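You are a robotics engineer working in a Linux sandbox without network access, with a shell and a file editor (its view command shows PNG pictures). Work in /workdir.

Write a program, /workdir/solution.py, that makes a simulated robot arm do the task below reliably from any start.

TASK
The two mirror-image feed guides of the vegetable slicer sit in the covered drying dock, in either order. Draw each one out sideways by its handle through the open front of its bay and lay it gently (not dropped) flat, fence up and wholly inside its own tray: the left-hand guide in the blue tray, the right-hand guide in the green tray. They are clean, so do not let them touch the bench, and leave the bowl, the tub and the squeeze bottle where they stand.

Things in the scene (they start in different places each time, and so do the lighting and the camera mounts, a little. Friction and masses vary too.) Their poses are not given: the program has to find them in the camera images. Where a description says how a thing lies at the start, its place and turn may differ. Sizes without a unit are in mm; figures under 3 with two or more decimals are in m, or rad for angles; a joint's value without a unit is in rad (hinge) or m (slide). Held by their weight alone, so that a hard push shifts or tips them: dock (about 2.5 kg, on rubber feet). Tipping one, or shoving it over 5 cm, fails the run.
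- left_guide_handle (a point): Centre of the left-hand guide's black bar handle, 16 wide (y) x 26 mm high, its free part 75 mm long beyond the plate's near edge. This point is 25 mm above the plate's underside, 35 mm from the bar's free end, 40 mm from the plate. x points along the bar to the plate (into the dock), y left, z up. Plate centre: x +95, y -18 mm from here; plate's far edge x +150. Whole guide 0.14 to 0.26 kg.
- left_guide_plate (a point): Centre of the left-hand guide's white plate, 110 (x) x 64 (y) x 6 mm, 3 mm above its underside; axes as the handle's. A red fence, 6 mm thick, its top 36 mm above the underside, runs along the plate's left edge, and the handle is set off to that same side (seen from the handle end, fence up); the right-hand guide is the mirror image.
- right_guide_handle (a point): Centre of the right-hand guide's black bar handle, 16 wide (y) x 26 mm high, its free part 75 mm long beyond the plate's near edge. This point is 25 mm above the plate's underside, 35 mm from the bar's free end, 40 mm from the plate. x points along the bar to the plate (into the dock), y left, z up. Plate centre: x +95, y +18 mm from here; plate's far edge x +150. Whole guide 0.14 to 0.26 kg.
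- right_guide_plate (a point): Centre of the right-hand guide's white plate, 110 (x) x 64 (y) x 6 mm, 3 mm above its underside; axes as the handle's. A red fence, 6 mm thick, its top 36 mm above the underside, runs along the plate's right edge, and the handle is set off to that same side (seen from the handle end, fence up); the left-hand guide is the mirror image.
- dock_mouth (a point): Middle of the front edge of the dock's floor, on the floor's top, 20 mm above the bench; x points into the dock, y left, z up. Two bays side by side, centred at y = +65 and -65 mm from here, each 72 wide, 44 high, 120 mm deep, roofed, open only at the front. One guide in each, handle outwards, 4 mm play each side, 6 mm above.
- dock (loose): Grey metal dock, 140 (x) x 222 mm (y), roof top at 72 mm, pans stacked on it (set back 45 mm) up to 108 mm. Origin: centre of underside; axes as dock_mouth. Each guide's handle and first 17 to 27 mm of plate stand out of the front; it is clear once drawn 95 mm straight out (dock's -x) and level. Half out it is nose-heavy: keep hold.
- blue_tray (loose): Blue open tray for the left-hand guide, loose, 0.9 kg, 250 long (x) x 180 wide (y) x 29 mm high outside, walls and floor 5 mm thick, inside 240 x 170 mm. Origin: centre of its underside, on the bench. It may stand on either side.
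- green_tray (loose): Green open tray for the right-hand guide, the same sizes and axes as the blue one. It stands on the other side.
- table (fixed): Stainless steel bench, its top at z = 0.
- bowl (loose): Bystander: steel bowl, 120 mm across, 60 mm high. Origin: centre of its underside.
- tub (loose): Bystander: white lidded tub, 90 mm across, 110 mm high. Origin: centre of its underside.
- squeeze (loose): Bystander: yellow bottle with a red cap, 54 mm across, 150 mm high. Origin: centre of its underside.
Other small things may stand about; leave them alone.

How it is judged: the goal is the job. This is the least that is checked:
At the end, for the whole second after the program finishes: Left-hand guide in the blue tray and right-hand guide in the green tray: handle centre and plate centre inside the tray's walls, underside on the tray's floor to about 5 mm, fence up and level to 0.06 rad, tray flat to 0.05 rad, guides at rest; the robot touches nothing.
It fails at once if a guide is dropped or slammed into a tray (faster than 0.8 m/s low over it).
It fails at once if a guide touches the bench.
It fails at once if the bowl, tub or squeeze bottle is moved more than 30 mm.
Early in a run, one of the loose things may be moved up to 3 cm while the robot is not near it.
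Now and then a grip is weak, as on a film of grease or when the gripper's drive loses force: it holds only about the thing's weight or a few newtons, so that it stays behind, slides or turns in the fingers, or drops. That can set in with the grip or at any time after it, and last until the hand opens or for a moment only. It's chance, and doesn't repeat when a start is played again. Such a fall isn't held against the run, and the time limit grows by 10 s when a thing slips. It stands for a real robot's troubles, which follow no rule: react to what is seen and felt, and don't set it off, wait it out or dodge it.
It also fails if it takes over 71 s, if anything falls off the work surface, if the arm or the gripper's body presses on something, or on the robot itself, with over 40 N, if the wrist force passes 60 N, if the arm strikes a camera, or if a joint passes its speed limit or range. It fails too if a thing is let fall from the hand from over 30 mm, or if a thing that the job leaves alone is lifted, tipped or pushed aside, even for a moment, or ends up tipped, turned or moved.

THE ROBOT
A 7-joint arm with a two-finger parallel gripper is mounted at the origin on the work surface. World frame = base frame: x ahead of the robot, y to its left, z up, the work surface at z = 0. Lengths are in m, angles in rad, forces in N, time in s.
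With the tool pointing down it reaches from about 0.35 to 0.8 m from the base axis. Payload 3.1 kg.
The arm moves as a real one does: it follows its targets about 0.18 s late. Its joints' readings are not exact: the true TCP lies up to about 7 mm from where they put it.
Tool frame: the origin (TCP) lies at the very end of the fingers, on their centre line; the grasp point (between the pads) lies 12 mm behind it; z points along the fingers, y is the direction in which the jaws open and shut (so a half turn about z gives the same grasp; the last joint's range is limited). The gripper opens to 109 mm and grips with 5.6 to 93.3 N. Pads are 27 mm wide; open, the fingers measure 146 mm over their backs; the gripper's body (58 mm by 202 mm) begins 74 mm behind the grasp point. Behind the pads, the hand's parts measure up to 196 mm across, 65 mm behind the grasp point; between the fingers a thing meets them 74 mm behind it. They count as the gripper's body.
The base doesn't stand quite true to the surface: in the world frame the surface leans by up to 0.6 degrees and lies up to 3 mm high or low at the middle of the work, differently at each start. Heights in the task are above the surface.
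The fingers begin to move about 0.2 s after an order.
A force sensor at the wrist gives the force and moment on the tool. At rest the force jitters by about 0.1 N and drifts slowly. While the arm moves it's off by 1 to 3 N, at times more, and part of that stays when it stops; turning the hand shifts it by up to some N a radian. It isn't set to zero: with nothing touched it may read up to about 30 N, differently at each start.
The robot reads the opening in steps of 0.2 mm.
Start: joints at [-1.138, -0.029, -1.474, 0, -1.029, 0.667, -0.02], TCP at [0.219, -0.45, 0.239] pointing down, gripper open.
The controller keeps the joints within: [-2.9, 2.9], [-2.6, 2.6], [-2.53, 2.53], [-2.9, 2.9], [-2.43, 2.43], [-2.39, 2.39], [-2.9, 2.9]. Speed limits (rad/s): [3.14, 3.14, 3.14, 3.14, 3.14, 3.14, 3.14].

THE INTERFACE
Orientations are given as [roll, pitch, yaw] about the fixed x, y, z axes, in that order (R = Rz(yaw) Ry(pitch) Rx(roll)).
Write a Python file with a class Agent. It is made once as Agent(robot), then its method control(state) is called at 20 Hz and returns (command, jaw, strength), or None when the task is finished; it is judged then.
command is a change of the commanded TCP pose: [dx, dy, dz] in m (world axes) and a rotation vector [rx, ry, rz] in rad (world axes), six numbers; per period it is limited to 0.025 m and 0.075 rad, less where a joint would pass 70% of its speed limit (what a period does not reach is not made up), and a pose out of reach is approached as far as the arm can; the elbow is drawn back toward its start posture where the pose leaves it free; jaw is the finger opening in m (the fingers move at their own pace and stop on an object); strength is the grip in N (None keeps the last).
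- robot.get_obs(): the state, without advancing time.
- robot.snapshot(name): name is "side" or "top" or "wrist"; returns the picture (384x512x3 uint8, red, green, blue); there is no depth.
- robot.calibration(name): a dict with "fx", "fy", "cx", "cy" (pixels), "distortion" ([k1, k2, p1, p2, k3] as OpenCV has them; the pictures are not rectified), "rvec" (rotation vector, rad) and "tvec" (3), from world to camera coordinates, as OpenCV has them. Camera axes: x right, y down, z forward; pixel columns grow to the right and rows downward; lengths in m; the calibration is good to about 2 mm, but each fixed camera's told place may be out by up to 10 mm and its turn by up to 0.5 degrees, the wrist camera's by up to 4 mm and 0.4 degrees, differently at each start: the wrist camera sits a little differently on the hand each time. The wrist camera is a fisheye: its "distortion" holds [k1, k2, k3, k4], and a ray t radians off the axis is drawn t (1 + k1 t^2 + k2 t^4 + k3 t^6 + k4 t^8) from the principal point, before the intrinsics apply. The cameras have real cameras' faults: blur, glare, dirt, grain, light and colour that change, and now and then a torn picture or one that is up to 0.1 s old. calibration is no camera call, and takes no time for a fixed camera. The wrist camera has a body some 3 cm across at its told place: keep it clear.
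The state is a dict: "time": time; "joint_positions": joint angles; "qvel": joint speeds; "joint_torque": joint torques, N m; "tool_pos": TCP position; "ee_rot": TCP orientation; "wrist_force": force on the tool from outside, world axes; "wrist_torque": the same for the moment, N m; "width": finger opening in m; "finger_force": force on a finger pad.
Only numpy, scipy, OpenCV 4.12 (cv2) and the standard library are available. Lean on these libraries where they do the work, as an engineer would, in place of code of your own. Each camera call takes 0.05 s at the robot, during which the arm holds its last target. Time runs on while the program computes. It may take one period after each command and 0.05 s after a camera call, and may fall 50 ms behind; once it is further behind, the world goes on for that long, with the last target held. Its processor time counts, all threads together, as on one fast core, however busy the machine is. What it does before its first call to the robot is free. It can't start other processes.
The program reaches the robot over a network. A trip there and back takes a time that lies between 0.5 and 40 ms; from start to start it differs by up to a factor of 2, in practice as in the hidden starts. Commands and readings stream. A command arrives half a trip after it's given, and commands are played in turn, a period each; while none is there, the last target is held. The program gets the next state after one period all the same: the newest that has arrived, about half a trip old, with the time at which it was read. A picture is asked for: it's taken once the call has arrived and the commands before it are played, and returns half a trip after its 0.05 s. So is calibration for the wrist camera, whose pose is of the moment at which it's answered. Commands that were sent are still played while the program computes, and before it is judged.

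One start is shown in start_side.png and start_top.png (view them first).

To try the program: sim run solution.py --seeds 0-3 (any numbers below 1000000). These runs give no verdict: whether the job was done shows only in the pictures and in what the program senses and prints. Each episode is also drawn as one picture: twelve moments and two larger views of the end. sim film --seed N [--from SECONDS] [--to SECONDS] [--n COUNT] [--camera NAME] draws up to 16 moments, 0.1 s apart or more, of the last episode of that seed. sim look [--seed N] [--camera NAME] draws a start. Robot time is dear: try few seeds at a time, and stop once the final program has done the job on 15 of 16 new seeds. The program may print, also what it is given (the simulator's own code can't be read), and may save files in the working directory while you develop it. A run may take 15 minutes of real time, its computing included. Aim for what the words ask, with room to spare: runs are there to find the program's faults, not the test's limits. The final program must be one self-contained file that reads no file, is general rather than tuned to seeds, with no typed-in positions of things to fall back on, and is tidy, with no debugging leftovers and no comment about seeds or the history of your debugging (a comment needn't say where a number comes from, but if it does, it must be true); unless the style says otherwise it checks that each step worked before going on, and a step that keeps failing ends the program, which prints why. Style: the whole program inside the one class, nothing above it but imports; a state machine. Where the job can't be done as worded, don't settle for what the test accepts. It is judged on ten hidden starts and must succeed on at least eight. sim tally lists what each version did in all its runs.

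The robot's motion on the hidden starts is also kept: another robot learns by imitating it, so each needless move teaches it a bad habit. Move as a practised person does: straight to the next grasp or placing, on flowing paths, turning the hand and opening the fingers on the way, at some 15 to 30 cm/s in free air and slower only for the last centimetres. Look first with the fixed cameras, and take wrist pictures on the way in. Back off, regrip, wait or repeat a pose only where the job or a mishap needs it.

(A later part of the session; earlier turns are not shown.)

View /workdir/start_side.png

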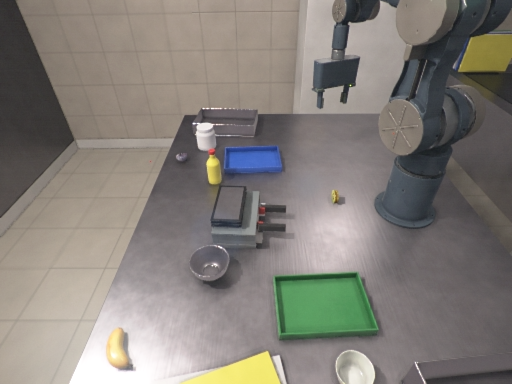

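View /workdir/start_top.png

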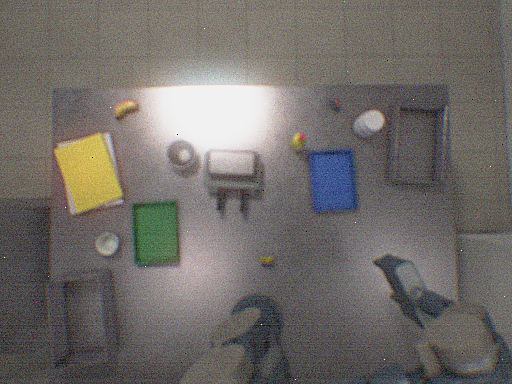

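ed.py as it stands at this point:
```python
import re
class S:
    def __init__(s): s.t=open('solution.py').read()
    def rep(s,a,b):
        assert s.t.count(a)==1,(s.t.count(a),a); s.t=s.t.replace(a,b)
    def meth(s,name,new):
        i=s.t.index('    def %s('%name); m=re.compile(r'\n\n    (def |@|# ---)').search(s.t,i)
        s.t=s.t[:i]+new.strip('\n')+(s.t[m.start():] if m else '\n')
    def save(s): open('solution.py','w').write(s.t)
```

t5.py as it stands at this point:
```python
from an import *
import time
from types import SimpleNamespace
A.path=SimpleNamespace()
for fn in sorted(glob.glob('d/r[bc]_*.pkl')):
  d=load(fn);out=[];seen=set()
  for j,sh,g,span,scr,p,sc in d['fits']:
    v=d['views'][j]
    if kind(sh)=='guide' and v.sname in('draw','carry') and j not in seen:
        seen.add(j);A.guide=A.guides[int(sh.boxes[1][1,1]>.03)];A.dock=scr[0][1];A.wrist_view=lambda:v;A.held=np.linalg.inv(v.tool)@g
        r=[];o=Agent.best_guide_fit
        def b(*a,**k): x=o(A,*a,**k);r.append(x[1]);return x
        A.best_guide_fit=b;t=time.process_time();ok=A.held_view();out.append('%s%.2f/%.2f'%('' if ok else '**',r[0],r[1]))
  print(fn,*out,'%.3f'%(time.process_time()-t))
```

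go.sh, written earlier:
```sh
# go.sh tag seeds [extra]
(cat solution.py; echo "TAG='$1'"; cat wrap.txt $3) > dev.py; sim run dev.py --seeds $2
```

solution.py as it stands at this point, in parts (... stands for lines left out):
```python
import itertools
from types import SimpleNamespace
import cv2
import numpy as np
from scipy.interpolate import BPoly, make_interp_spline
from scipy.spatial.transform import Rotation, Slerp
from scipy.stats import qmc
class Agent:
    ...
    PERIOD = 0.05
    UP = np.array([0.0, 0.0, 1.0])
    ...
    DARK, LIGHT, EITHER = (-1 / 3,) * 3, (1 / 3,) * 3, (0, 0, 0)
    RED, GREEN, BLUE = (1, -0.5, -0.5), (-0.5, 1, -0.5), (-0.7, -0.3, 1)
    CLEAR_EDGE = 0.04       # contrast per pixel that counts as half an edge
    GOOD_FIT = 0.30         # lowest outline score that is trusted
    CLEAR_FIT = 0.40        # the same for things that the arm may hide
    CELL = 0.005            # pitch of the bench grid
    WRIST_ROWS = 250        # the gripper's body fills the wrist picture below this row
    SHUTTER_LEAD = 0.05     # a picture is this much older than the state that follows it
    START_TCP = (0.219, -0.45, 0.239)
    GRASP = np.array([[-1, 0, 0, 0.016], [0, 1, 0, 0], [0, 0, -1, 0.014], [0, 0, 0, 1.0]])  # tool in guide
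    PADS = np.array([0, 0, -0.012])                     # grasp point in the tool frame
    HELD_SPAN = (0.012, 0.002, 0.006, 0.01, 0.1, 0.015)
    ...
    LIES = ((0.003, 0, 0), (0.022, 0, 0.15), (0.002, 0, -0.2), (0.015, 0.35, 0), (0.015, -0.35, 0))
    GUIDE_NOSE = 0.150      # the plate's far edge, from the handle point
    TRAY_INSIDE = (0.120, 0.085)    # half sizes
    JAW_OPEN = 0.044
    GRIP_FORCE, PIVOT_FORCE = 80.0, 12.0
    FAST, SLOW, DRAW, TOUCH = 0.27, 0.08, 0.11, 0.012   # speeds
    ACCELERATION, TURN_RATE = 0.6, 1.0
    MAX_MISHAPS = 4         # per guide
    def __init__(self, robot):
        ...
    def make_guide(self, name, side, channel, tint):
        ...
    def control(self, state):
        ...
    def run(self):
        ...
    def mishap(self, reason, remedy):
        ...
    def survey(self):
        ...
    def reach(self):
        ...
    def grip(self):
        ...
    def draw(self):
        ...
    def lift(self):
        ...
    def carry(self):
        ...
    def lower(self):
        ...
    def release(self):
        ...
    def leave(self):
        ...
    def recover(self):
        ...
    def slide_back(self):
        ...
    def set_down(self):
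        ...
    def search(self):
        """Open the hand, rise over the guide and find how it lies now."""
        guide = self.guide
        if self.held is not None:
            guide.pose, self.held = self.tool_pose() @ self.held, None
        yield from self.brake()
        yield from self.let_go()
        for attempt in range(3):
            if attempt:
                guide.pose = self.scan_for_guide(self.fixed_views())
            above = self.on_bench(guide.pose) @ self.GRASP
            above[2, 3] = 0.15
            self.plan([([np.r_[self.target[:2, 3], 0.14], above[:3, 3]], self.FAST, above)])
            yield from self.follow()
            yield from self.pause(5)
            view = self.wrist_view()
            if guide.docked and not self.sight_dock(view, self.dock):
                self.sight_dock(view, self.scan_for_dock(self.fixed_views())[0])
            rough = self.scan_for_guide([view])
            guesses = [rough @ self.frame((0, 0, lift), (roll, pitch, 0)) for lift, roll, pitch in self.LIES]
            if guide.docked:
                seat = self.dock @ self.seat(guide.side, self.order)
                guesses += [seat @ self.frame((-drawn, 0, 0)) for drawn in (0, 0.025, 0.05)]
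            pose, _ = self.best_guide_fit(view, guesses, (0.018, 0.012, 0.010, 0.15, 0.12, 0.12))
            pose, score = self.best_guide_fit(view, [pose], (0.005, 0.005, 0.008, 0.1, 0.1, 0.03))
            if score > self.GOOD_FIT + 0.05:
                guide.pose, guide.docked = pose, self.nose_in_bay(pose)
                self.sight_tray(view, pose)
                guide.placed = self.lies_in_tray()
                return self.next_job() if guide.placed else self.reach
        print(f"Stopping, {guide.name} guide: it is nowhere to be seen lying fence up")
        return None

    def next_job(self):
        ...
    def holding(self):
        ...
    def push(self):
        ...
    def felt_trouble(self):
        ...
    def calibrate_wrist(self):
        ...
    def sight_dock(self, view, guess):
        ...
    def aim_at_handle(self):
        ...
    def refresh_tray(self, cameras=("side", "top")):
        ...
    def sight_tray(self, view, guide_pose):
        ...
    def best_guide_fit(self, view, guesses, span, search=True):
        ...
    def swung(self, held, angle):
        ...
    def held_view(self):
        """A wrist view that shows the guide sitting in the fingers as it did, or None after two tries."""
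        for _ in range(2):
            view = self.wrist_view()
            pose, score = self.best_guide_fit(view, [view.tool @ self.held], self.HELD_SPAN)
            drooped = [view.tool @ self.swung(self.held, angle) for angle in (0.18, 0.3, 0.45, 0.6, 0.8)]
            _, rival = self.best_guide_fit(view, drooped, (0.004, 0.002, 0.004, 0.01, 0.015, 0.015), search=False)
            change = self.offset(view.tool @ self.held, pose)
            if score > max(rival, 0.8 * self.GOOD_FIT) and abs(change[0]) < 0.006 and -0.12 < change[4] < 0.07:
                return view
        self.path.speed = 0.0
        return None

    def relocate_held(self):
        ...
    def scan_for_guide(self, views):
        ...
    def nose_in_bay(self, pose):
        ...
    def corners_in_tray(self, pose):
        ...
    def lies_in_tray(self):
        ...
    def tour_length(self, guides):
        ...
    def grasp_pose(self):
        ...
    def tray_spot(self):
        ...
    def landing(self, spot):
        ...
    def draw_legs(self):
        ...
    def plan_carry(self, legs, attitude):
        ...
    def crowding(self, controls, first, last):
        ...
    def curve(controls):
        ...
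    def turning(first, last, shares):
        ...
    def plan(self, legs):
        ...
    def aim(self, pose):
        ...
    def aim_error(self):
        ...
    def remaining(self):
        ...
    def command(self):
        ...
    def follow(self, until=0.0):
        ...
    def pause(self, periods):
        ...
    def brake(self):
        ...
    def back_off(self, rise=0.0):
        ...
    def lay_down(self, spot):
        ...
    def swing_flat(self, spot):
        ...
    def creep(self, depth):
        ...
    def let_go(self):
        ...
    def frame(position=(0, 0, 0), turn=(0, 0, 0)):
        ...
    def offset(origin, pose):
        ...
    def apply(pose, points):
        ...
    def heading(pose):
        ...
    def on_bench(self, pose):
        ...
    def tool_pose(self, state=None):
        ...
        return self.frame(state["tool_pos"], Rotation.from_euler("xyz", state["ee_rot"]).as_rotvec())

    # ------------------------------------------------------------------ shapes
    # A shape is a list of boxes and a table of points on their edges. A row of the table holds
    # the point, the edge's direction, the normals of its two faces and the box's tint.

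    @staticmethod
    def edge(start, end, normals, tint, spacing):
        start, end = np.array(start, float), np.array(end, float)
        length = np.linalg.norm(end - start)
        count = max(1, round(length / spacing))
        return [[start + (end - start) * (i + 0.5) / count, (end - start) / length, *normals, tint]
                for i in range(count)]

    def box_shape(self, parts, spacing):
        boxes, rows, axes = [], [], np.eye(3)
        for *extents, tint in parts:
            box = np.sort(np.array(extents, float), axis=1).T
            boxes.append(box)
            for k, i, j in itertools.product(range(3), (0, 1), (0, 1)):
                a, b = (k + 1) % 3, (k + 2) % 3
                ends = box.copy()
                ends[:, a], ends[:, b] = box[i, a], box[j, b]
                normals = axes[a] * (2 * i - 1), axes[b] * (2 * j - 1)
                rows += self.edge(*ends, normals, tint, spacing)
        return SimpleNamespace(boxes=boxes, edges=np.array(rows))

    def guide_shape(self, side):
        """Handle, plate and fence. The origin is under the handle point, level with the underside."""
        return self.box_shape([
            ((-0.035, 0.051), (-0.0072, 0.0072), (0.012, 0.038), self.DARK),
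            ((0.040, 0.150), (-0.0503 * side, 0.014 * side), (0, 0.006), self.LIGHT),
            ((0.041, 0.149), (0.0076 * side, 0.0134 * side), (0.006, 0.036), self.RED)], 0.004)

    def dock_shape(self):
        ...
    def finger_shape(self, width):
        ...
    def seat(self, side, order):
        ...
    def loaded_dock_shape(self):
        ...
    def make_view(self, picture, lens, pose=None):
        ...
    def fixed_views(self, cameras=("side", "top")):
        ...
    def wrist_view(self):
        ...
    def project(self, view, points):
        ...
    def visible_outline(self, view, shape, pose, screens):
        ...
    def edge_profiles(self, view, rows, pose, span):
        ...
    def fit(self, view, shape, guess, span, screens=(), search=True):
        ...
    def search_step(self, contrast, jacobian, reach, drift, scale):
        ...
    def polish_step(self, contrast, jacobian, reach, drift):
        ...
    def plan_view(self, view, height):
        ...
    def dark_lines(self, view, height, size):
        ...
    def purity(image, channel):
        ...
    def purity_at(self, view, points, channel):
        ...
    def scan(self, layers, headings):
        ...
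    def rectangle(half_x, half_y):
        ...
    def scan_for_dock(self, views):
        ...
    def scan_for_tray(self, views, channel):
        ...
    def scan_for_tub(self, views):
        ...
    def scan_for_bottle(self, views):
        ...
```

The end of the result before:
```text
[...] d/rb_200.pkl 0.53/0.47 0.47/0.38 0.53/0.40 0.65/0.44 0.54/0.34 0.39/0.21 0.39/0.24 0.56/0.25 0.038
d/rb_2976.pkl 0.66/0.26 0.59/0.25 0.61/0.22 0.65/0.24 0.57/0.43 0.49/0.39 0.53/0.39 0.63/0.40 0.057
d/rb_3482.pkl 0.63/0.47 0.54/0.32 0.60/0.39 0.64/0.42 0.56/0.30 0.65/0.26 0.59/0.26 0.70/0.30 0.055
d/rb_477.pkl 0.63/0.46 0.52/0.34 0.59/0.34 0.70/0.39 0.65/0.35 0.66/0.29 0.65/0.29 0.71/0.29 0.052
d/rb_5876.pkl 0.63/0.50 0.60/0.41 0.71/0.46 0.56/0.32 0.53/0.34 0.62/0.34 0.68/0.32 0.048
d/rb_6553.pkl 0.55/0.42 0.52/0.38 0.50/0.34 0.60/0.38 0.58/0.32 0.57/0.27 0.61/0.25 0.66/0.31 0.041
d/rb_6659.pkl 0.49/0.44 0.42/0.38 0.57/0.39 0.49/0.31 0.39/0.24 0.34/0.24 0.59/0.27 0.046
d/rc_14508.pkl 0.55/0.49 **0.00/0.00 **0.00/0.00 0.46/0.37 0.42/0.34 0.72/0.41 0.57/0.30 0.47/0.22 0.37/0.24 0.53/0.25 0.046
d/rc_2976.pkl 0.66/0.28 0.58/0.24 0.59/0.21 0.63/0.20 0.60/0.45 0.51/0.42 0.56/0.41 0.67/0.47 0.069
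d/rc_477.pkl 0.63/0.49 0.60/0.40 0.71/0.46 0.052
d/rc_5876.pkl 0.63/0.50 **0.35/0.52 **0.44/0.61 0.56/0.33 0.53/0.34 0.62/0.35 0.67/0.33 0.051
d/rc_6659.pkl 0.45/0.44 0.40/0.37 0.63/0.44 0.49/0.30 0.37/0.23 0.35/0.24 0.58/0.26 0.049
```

```bash
cd /workdir; python3 - <<'E'
from ed import S
s=S()
s.rep("normals, tint, spacing)\n        return","normals, tint, np.resize(spacing, 3)[k])\n        return")
s.rep("self.RED)], 0.004)","self.RED)], (0.006, 0.002, 0.005))")
s.rep("max(rival, 0.8","max(rival - 0.03, 0.7")
s.rep("            if guide.docked and not self.sight_dock","            at_dock = guide.docked and self.offset(self.dock, view.tool)[0] > -0.08\n            if at_dock and not self.sight_dock")
s.save()
E
OMP_NUM_THREADS=1 python3 t5.py
cat > inj.txt <<'E'
    # fault injection for testing the recovery states
    phase=0;mask=False
    def felt_trouble(s):
        if s.mask and s.state['finger_force']>1: s.state=dict(s.state,finger_force=80.)
        return super().felt_trouble()
    def inject(s,c):
        kind,where,dist,dur=PLAN[int(abs(s.log[0][1]['wrist_force'][0])*1000)] if s.log else (0,0,0,0)
        t=s.state['time']
        if s.phase==0 and s.sname==where and (s.path.done>dist if dist>=0 else s.remaining()<-dist): s.phase=1;s.t0=t;s.msgs.append('[%s@%.1f]'%(kind,t));s.mask=kind in('grease','loose')
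        if s.phase==1:
            if t>s.t0+dur or c[1]>.02: s.phase=2
            else: return (c[0],.022,c[2]) if kind=='drop' else (c[0],.0155,5.6) if kind=='loose' else (c[0],c[1],5.6)
        return c
E
(cat inj.txt; echo "PLAN={477:('grease','draw',0,99),5876:('grease','carry',.2,.6),14508:('weak','draw',.02,99),200:('drop','carry',-.2,.4),3482:('loose','draw',0,99),6553:('drop','draw',.04,.4)}") > i1.txt; bash go.sh d 2-4 i1.txt;bash go.sh d 7-9 i1.txt
```

```text
d/rb_14508.pkl 0.51/0.44 0.49/0.33 0.44/0.31 0.71/0.38 0.60/0.36 0.44/0.21 0.34/0.20 0.53/0.26 0.058
d/rb_200.pkl 0.50/0.43 0.44/0.31 0.46/0.33 0.65/0.39 0.57/0.36 0.35/0.18 0.34/0.19 0.53/0.21 0.051
d/rb_2976.pkl 0.67/0.32 0.58/0.24 0.60/0.25 0.61/0.26 0.58/0.45 0.44/0.33 0.52/0.32 0.57/0.33 0.046
d/rb_3482.pkl 0.67/0.44 0.58/0.29 0.62/0.35 0.66/0.36 0.59/0.24 0.63/0.17 0.59/0.21 0.70/0.25 0.047
d/rb_477.pkl 0.61/0.39 0.52/0.29 0.57/0.29 0.68/0.35 0.65/0.32 0.65/0.23 0.64/0.23 0.70/0.24 0.048
d/rb_5876.pkl 0.66/0.46 0.61/0.34 0.69/0.36 0.59/0.30 0.53/0.26 0.62/0.25 0.67/0.24 0.057
d/rb_6553.pkl 0.56/0.39 0.53/0.31 0.48/0.28 0.60/0.33 0.57/0.28 0.55/0.22 0.60/0.21 0.67/0.30 0.052
d/rb_6659.pkl 0.47/0.39 0.41/0.32 0.56/0.35 0.49/0.32 0.36/0.20 0.33/0.21 0.60/0.28 0.049
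d/rc_14508.pkl 0.51/0.46 **0.00/0.00 **0.00/0.00 0.47/0.31 0.39/0.28 0.73/0.34 0.58/0.30 0.43/0.19 0.36/0.19 0.54/0.24 0.041
d/rc_2976.pkl 0.67/0.33 0.56/0.21 0.56/0.20 0.58/0.17 0.63/0.42 0.47/0.35 0.53/0.35 0.60/0.37 0.042
d/rc_477.pkl 0.62/0.42 0.58/0.31 0.70/0.35 0.046
d/rc_5876.pkl 0.66/0.45 **0.26/0.54 **0.42/0.50 0.58/0.31 0.53/0.26 0.61/0.26 0.66/0.25 0.041
d/rc_6659.pkl 0.41/0.39 0.40/0.32 0.63/0.37 0.48/0.31 0.35/0.21 0.33/0.20 0.59/0.26 0.041
seed 2: ran (6.72 s, 0.48 s of it while the program computed)
  peaks (forces smoothed over 0.04 s; joint_speed as a share of its limit): {'wrist_N': 3.33, 'joint_speed': 0.18}
  printed:
    Traceback (most recent call last):
      File "/workdir/dev.py", line 1035, in control
        try: c=super().control(st)
               ~~~~~~~~~~~~~~~^^^^
      File "/workdir/dev.py", line 75, in control
        return next(self.machine, None)
      File "/workdir/dev.py", line 1028, in run
        step=yield from step()
             ^^^^^^^^^^^^^^^^^
      File "/workdir/dev.py", line 185, in draw
        elif not self.held_view():
                 ~~~~~~~~~~~~~~^^
      File "/workdir/dev.py", line 463, in held_view
        pose, score = self.best_guide_fit(view, [view.tool @ self.held], self.HELD_SPAN)
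                      ~~~~~~~~~~~~~~~~~~~^^^^^^^^^^^^^^^^^^^^^^^^^^^^^^^^^^^^^^^^^^^^^^^
      File "/workdir/dev.py", line 447, in best_guide_fit
        pose, score = self.fit(view, shape, guess, span, screens, search)
                      ~~~~~~~~^^^^^^^^^^^^^^^^^^^^^^^^^^^^^^^^^^^^^^^^^^^
    TypeError: Agent.fit() takes from 5 to 6 positional arguments but 7 were given
    
    d/rd_477.pkl survey@0.0 reach@0.5 grip@4.2 draw@4.7 [grease@4.7]
seed 3: ran (6.68 s, 0.46 s of it while the program computed)
  peaks (forces smoothed over 0.04 s; joint_speed as a share of its limit): {'wrist_N': 4.04, 'joint_speed': 0.18}
  printed:
    Traceback (most recent call last):
      File "/workdir/dev.py", line 1035, in control
        try: c=super().control(st)
               ~~~~~~~~~~~~~~~^^^^
      File "/workdir/dev.py", line 75, in control
        return next(self.machine, None)
      File "/workdir/dev.py", line 1028, in run
        step=yield from step()
             ^^^^^^^^^^^^^^^^^
      File "/workdir/dev.py", line 185, in draw
        elif not self.held_view():
                 ~~~~~~~~~~~~~~^^
      File "/workdir/dev.py", line 463, in held_view
        pose, score = self.best_guide_fit(view, [view.tool @ self.held], self.HELD_SPAN)
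                      ~~~~~~~~~~~~~~~~~~~^^^^^^^^^^^^^^^^^^^^^^^^^^^^^^^^^^^^^^^^^^^^^^^
      File "/workdir/dev.py", line 447, in best_guide_fit
        pose, score = self.fit(view, shape, guess, span, screens, search)
                      ~~~~~~~~^^^^^^^^^^^^^^^^^^^^^^^^^^^^^^^^^^^^^^^^^^^
    TypeError: Agent.fit() takes from 5 to 6 positional arguments but 7 were given
    
    d/rd_5876.pkl survey@0.0 reach@0.5 grip@4.2 draw@4.6
seed 4: ran (6.62 s, 0.49 s of it while the program computed)
  peaks (forces smoothed over 0.04 s; joint_speed as a share of its limit): {'wrist_N': 4.99, 'joint_speed': 0.18}
  printed:
    Recovering, left-hand guide: the grip lost its force
    Traceback (most recent call last):
      File "/workdir/dev.py", line 1035, in control
        try: c=super().control(st)
               ~~~~~~~~~~~~~~~^^^^
      File "/workdir/dev.py", line 75, in control
        return next(self.machine, None)
      File "/workdir/dev.py", line 1028, in run
        step=yield from step()
             ^^^^^^^^^^^^^^^^^
      File "/workdir/dev.py", line 266, in recover
        seen = self.holding() and self.relocate_held()
                                  ~~~~~~~~~~~~~~~~~~^^
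      File "/workdir/dev.py", line 477, in relocate_held
        pose, _ = self.best_guide_fit(view, guesses, (0.022, 0.003, 0.012, 0.01, 0.1, 0.015))
                  ~~~~~~~~~~~~~~~~~~~^^^^^^^^^^^^^^^^^^^^^^^^^^^^^^^^^^^^^^^^^^^^^^^^^^^^^^^^
      File "/workdir/dev.py", line 447, in best_guide_fit
        pose, score = self.fit(view, shape, guess, span, screens, search)
                      ~~~~~~~~^^^^^^^^^^^^^^^^^^^^^^^^^^^^^^^^^^^^^^^^^^^
    TypeError: Agent.fit() takes from 5 to 6 positional arguments but 7 were given
    
    d/rd_14508.pkl survey@0.0 reach@0.5 grip@4.2 draw@4.7 [weak@4.9] recover@5.0
seed 2 drawn, picture: /workdir/pics/film_31_2.png
seed 3 drawn, picture: /workdir/pics/film_31_3.png
seed 4 drawn, picture: /workdir/pics/film_31_4.png
3 run
seed 7: ran (6.89 s, 0.47 s of it while the program computed)
  peaks (forces smoothed over 0.04 s; joint_speed as a share of its limit): {'wrist_N': 3.22, 'joint_speed': 0.22}
  printed:
    Traceback (most recent call last):
      File "/workdir/dev.py", line 1035, in control
        try: c=super().control(st)
               ~~~~~~~~~~~~~~~^^^^
      File "/workdir/dev.py", line 75, in control
        return next(self.machine, None)
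      File "/workdir/dev.py", line 1028, in run
        step=yield from step()
             ^^^^^^^^^^^^^^^^^
      File "/workdir/dev.py", line 185, in draw
        elif not self.held_view():
                 ~~~~~~~~~~~~~~^^
      File "/workdir/dev.py", line 463, in held_view
        pose, score = self.best_guide_fit(view, [view.tool @ self.held], self.HELD_SPAN)
                      ~~~~~~~~~~~~~~~~~~~^^^^^^^^^^^^^^^^^^^^^^^^^^^^^^^^^^^^^^^^^^^^^^^
      File "/workdir/dev.py", line 447, in best_guide_fit
        pose, score = self.fit(view, shape, guess, span, screens, search)
                      ~~~~~~~~^^^^^^^^^^^^^^^^^^^^^^^^^^^^^^^^^^^^^^^^^^^
    TypeError: Agent.fit() takes from 5 to 6 positional arguments but 7 were given
    
    d/rd_3482.pkl survey@0.0 reach@0.6 grip@4.3 draw@4.8 [loose@4.8]
seed 8: ran (7.02 s, 0.28 s of it while the program computed)
  peaks (forces smoothed over 0.04 s; joint_speed as a share of its limit): {'wrist_N': 4.54, 'joint_speed': 0.21}
  printed:
    Traceback (most recent call last):
      File "/workdir/dev.py", line 1035, in control
        try: c=super().control(st)
               ~~~~~~~~~~~~~~~^^^^
      File "/workdir/dev.py", line 75, in control
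        return next(self.machine, None)
      File "/workdir/dev.py", line 1028, in run
        step=yield from step()
             ^^^^^^^^^^^^^^^^^
      File "/workdir/dev.py", line 185, in draw
        elif not self.held_view():
                 ~~~~~~~~~~~~~~^^
      File "/workdir/dev.py", line 463, in held_view
        pose, score = self.best_guide_fit(view, [view.tool @ self.held], self.HELD_SPAN)
                      ~~~~~~~~~~~~~~~~~~~^^^^^^^^^^^^^^^^^^^^^^^^^^^^^^^^^^^^^^^^^^^^^^^
      File "/workdir/dev.py", line 447, in best_guide_fit
        pose, score = self.fit(view, shape, guess, span, screens, search)
                      ~~~~~~~~^^^^^^^^^^^^^^^^^^^^^^^^^^^^^^^^^^^^^^^^^^^
    TypeError: Agent.fit() takes from 5 to 6 positional arguments but 7 were given
    
    d/rd_200.pkl survey@0.0 reach@0.5 grip@4.5 draw@5.0
seed 9: ran (6.81 s, 0.41 s of it while the program computed)
  peaks (forces smoothed over 0.04 s; joint_speed as a share of its limit): {'wrist_N': 3.2, 'joint_speed': 0.22}
  printed:
    Recovering, left-hand guide: the grip lost its force
    Traceback (most recent call last):
      File "/workdir/dev.py", line 1035, in control
        try: c=super().control(st)
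               ~~~~~~~~~~~~~~~^^^^
      File "/workdir/dev.py", line 75, in control
        return next(self.machine, None)
      File "/workdir/dev.py", line 1028, in run
        step=yield from step()
             ^^^^^^^^^^^^^^^^^
      File "/workdir/dev.py", line 266, in recover
        seen = self.holding() and self.relocate_held()
                                  ~~~~~~~~~~~~~~~~~~^^
      File "/workdir/dev.py", line 477, in relocate_held
        pose, _ = self.best_guide_fit(view, guesses, (0.022, 0.003, 0.012, 0.01, 0.1, 0.015))
                  ~~~~~~~~~~~~~~~~~~~^^^^^^^^^^^^^^^^^^^^^^^^^^^^^^^^^^^^^^^^^^^^^^^^^^^^^^^^
      File "/workdir/dev.py", line 447, in best_guide_fit
        pose, score = self.fit(view, shape, guess, span, screens, search)
                      ~~~~~~~~^^^^^^^^^^^^^^^^^^^^^^^^^^^^^^^^^^^^^^^^^^^
    TypeError: Agent.fit() takes from 5 to 6 positional arguments but 7 were given
    
    d/rd_6553.pkl survey@0.0 reach@0.5 grip@4.6 draw@5.0 recover@5.2
seed 7 drawn, picture: /workdir/pics/film_34_7.png
seed 8 drawn, picture: /workdir/pics/film_34_8.png
seed 9 drawn, picture: /workdir/pics/film_34_9.png
3 run
```

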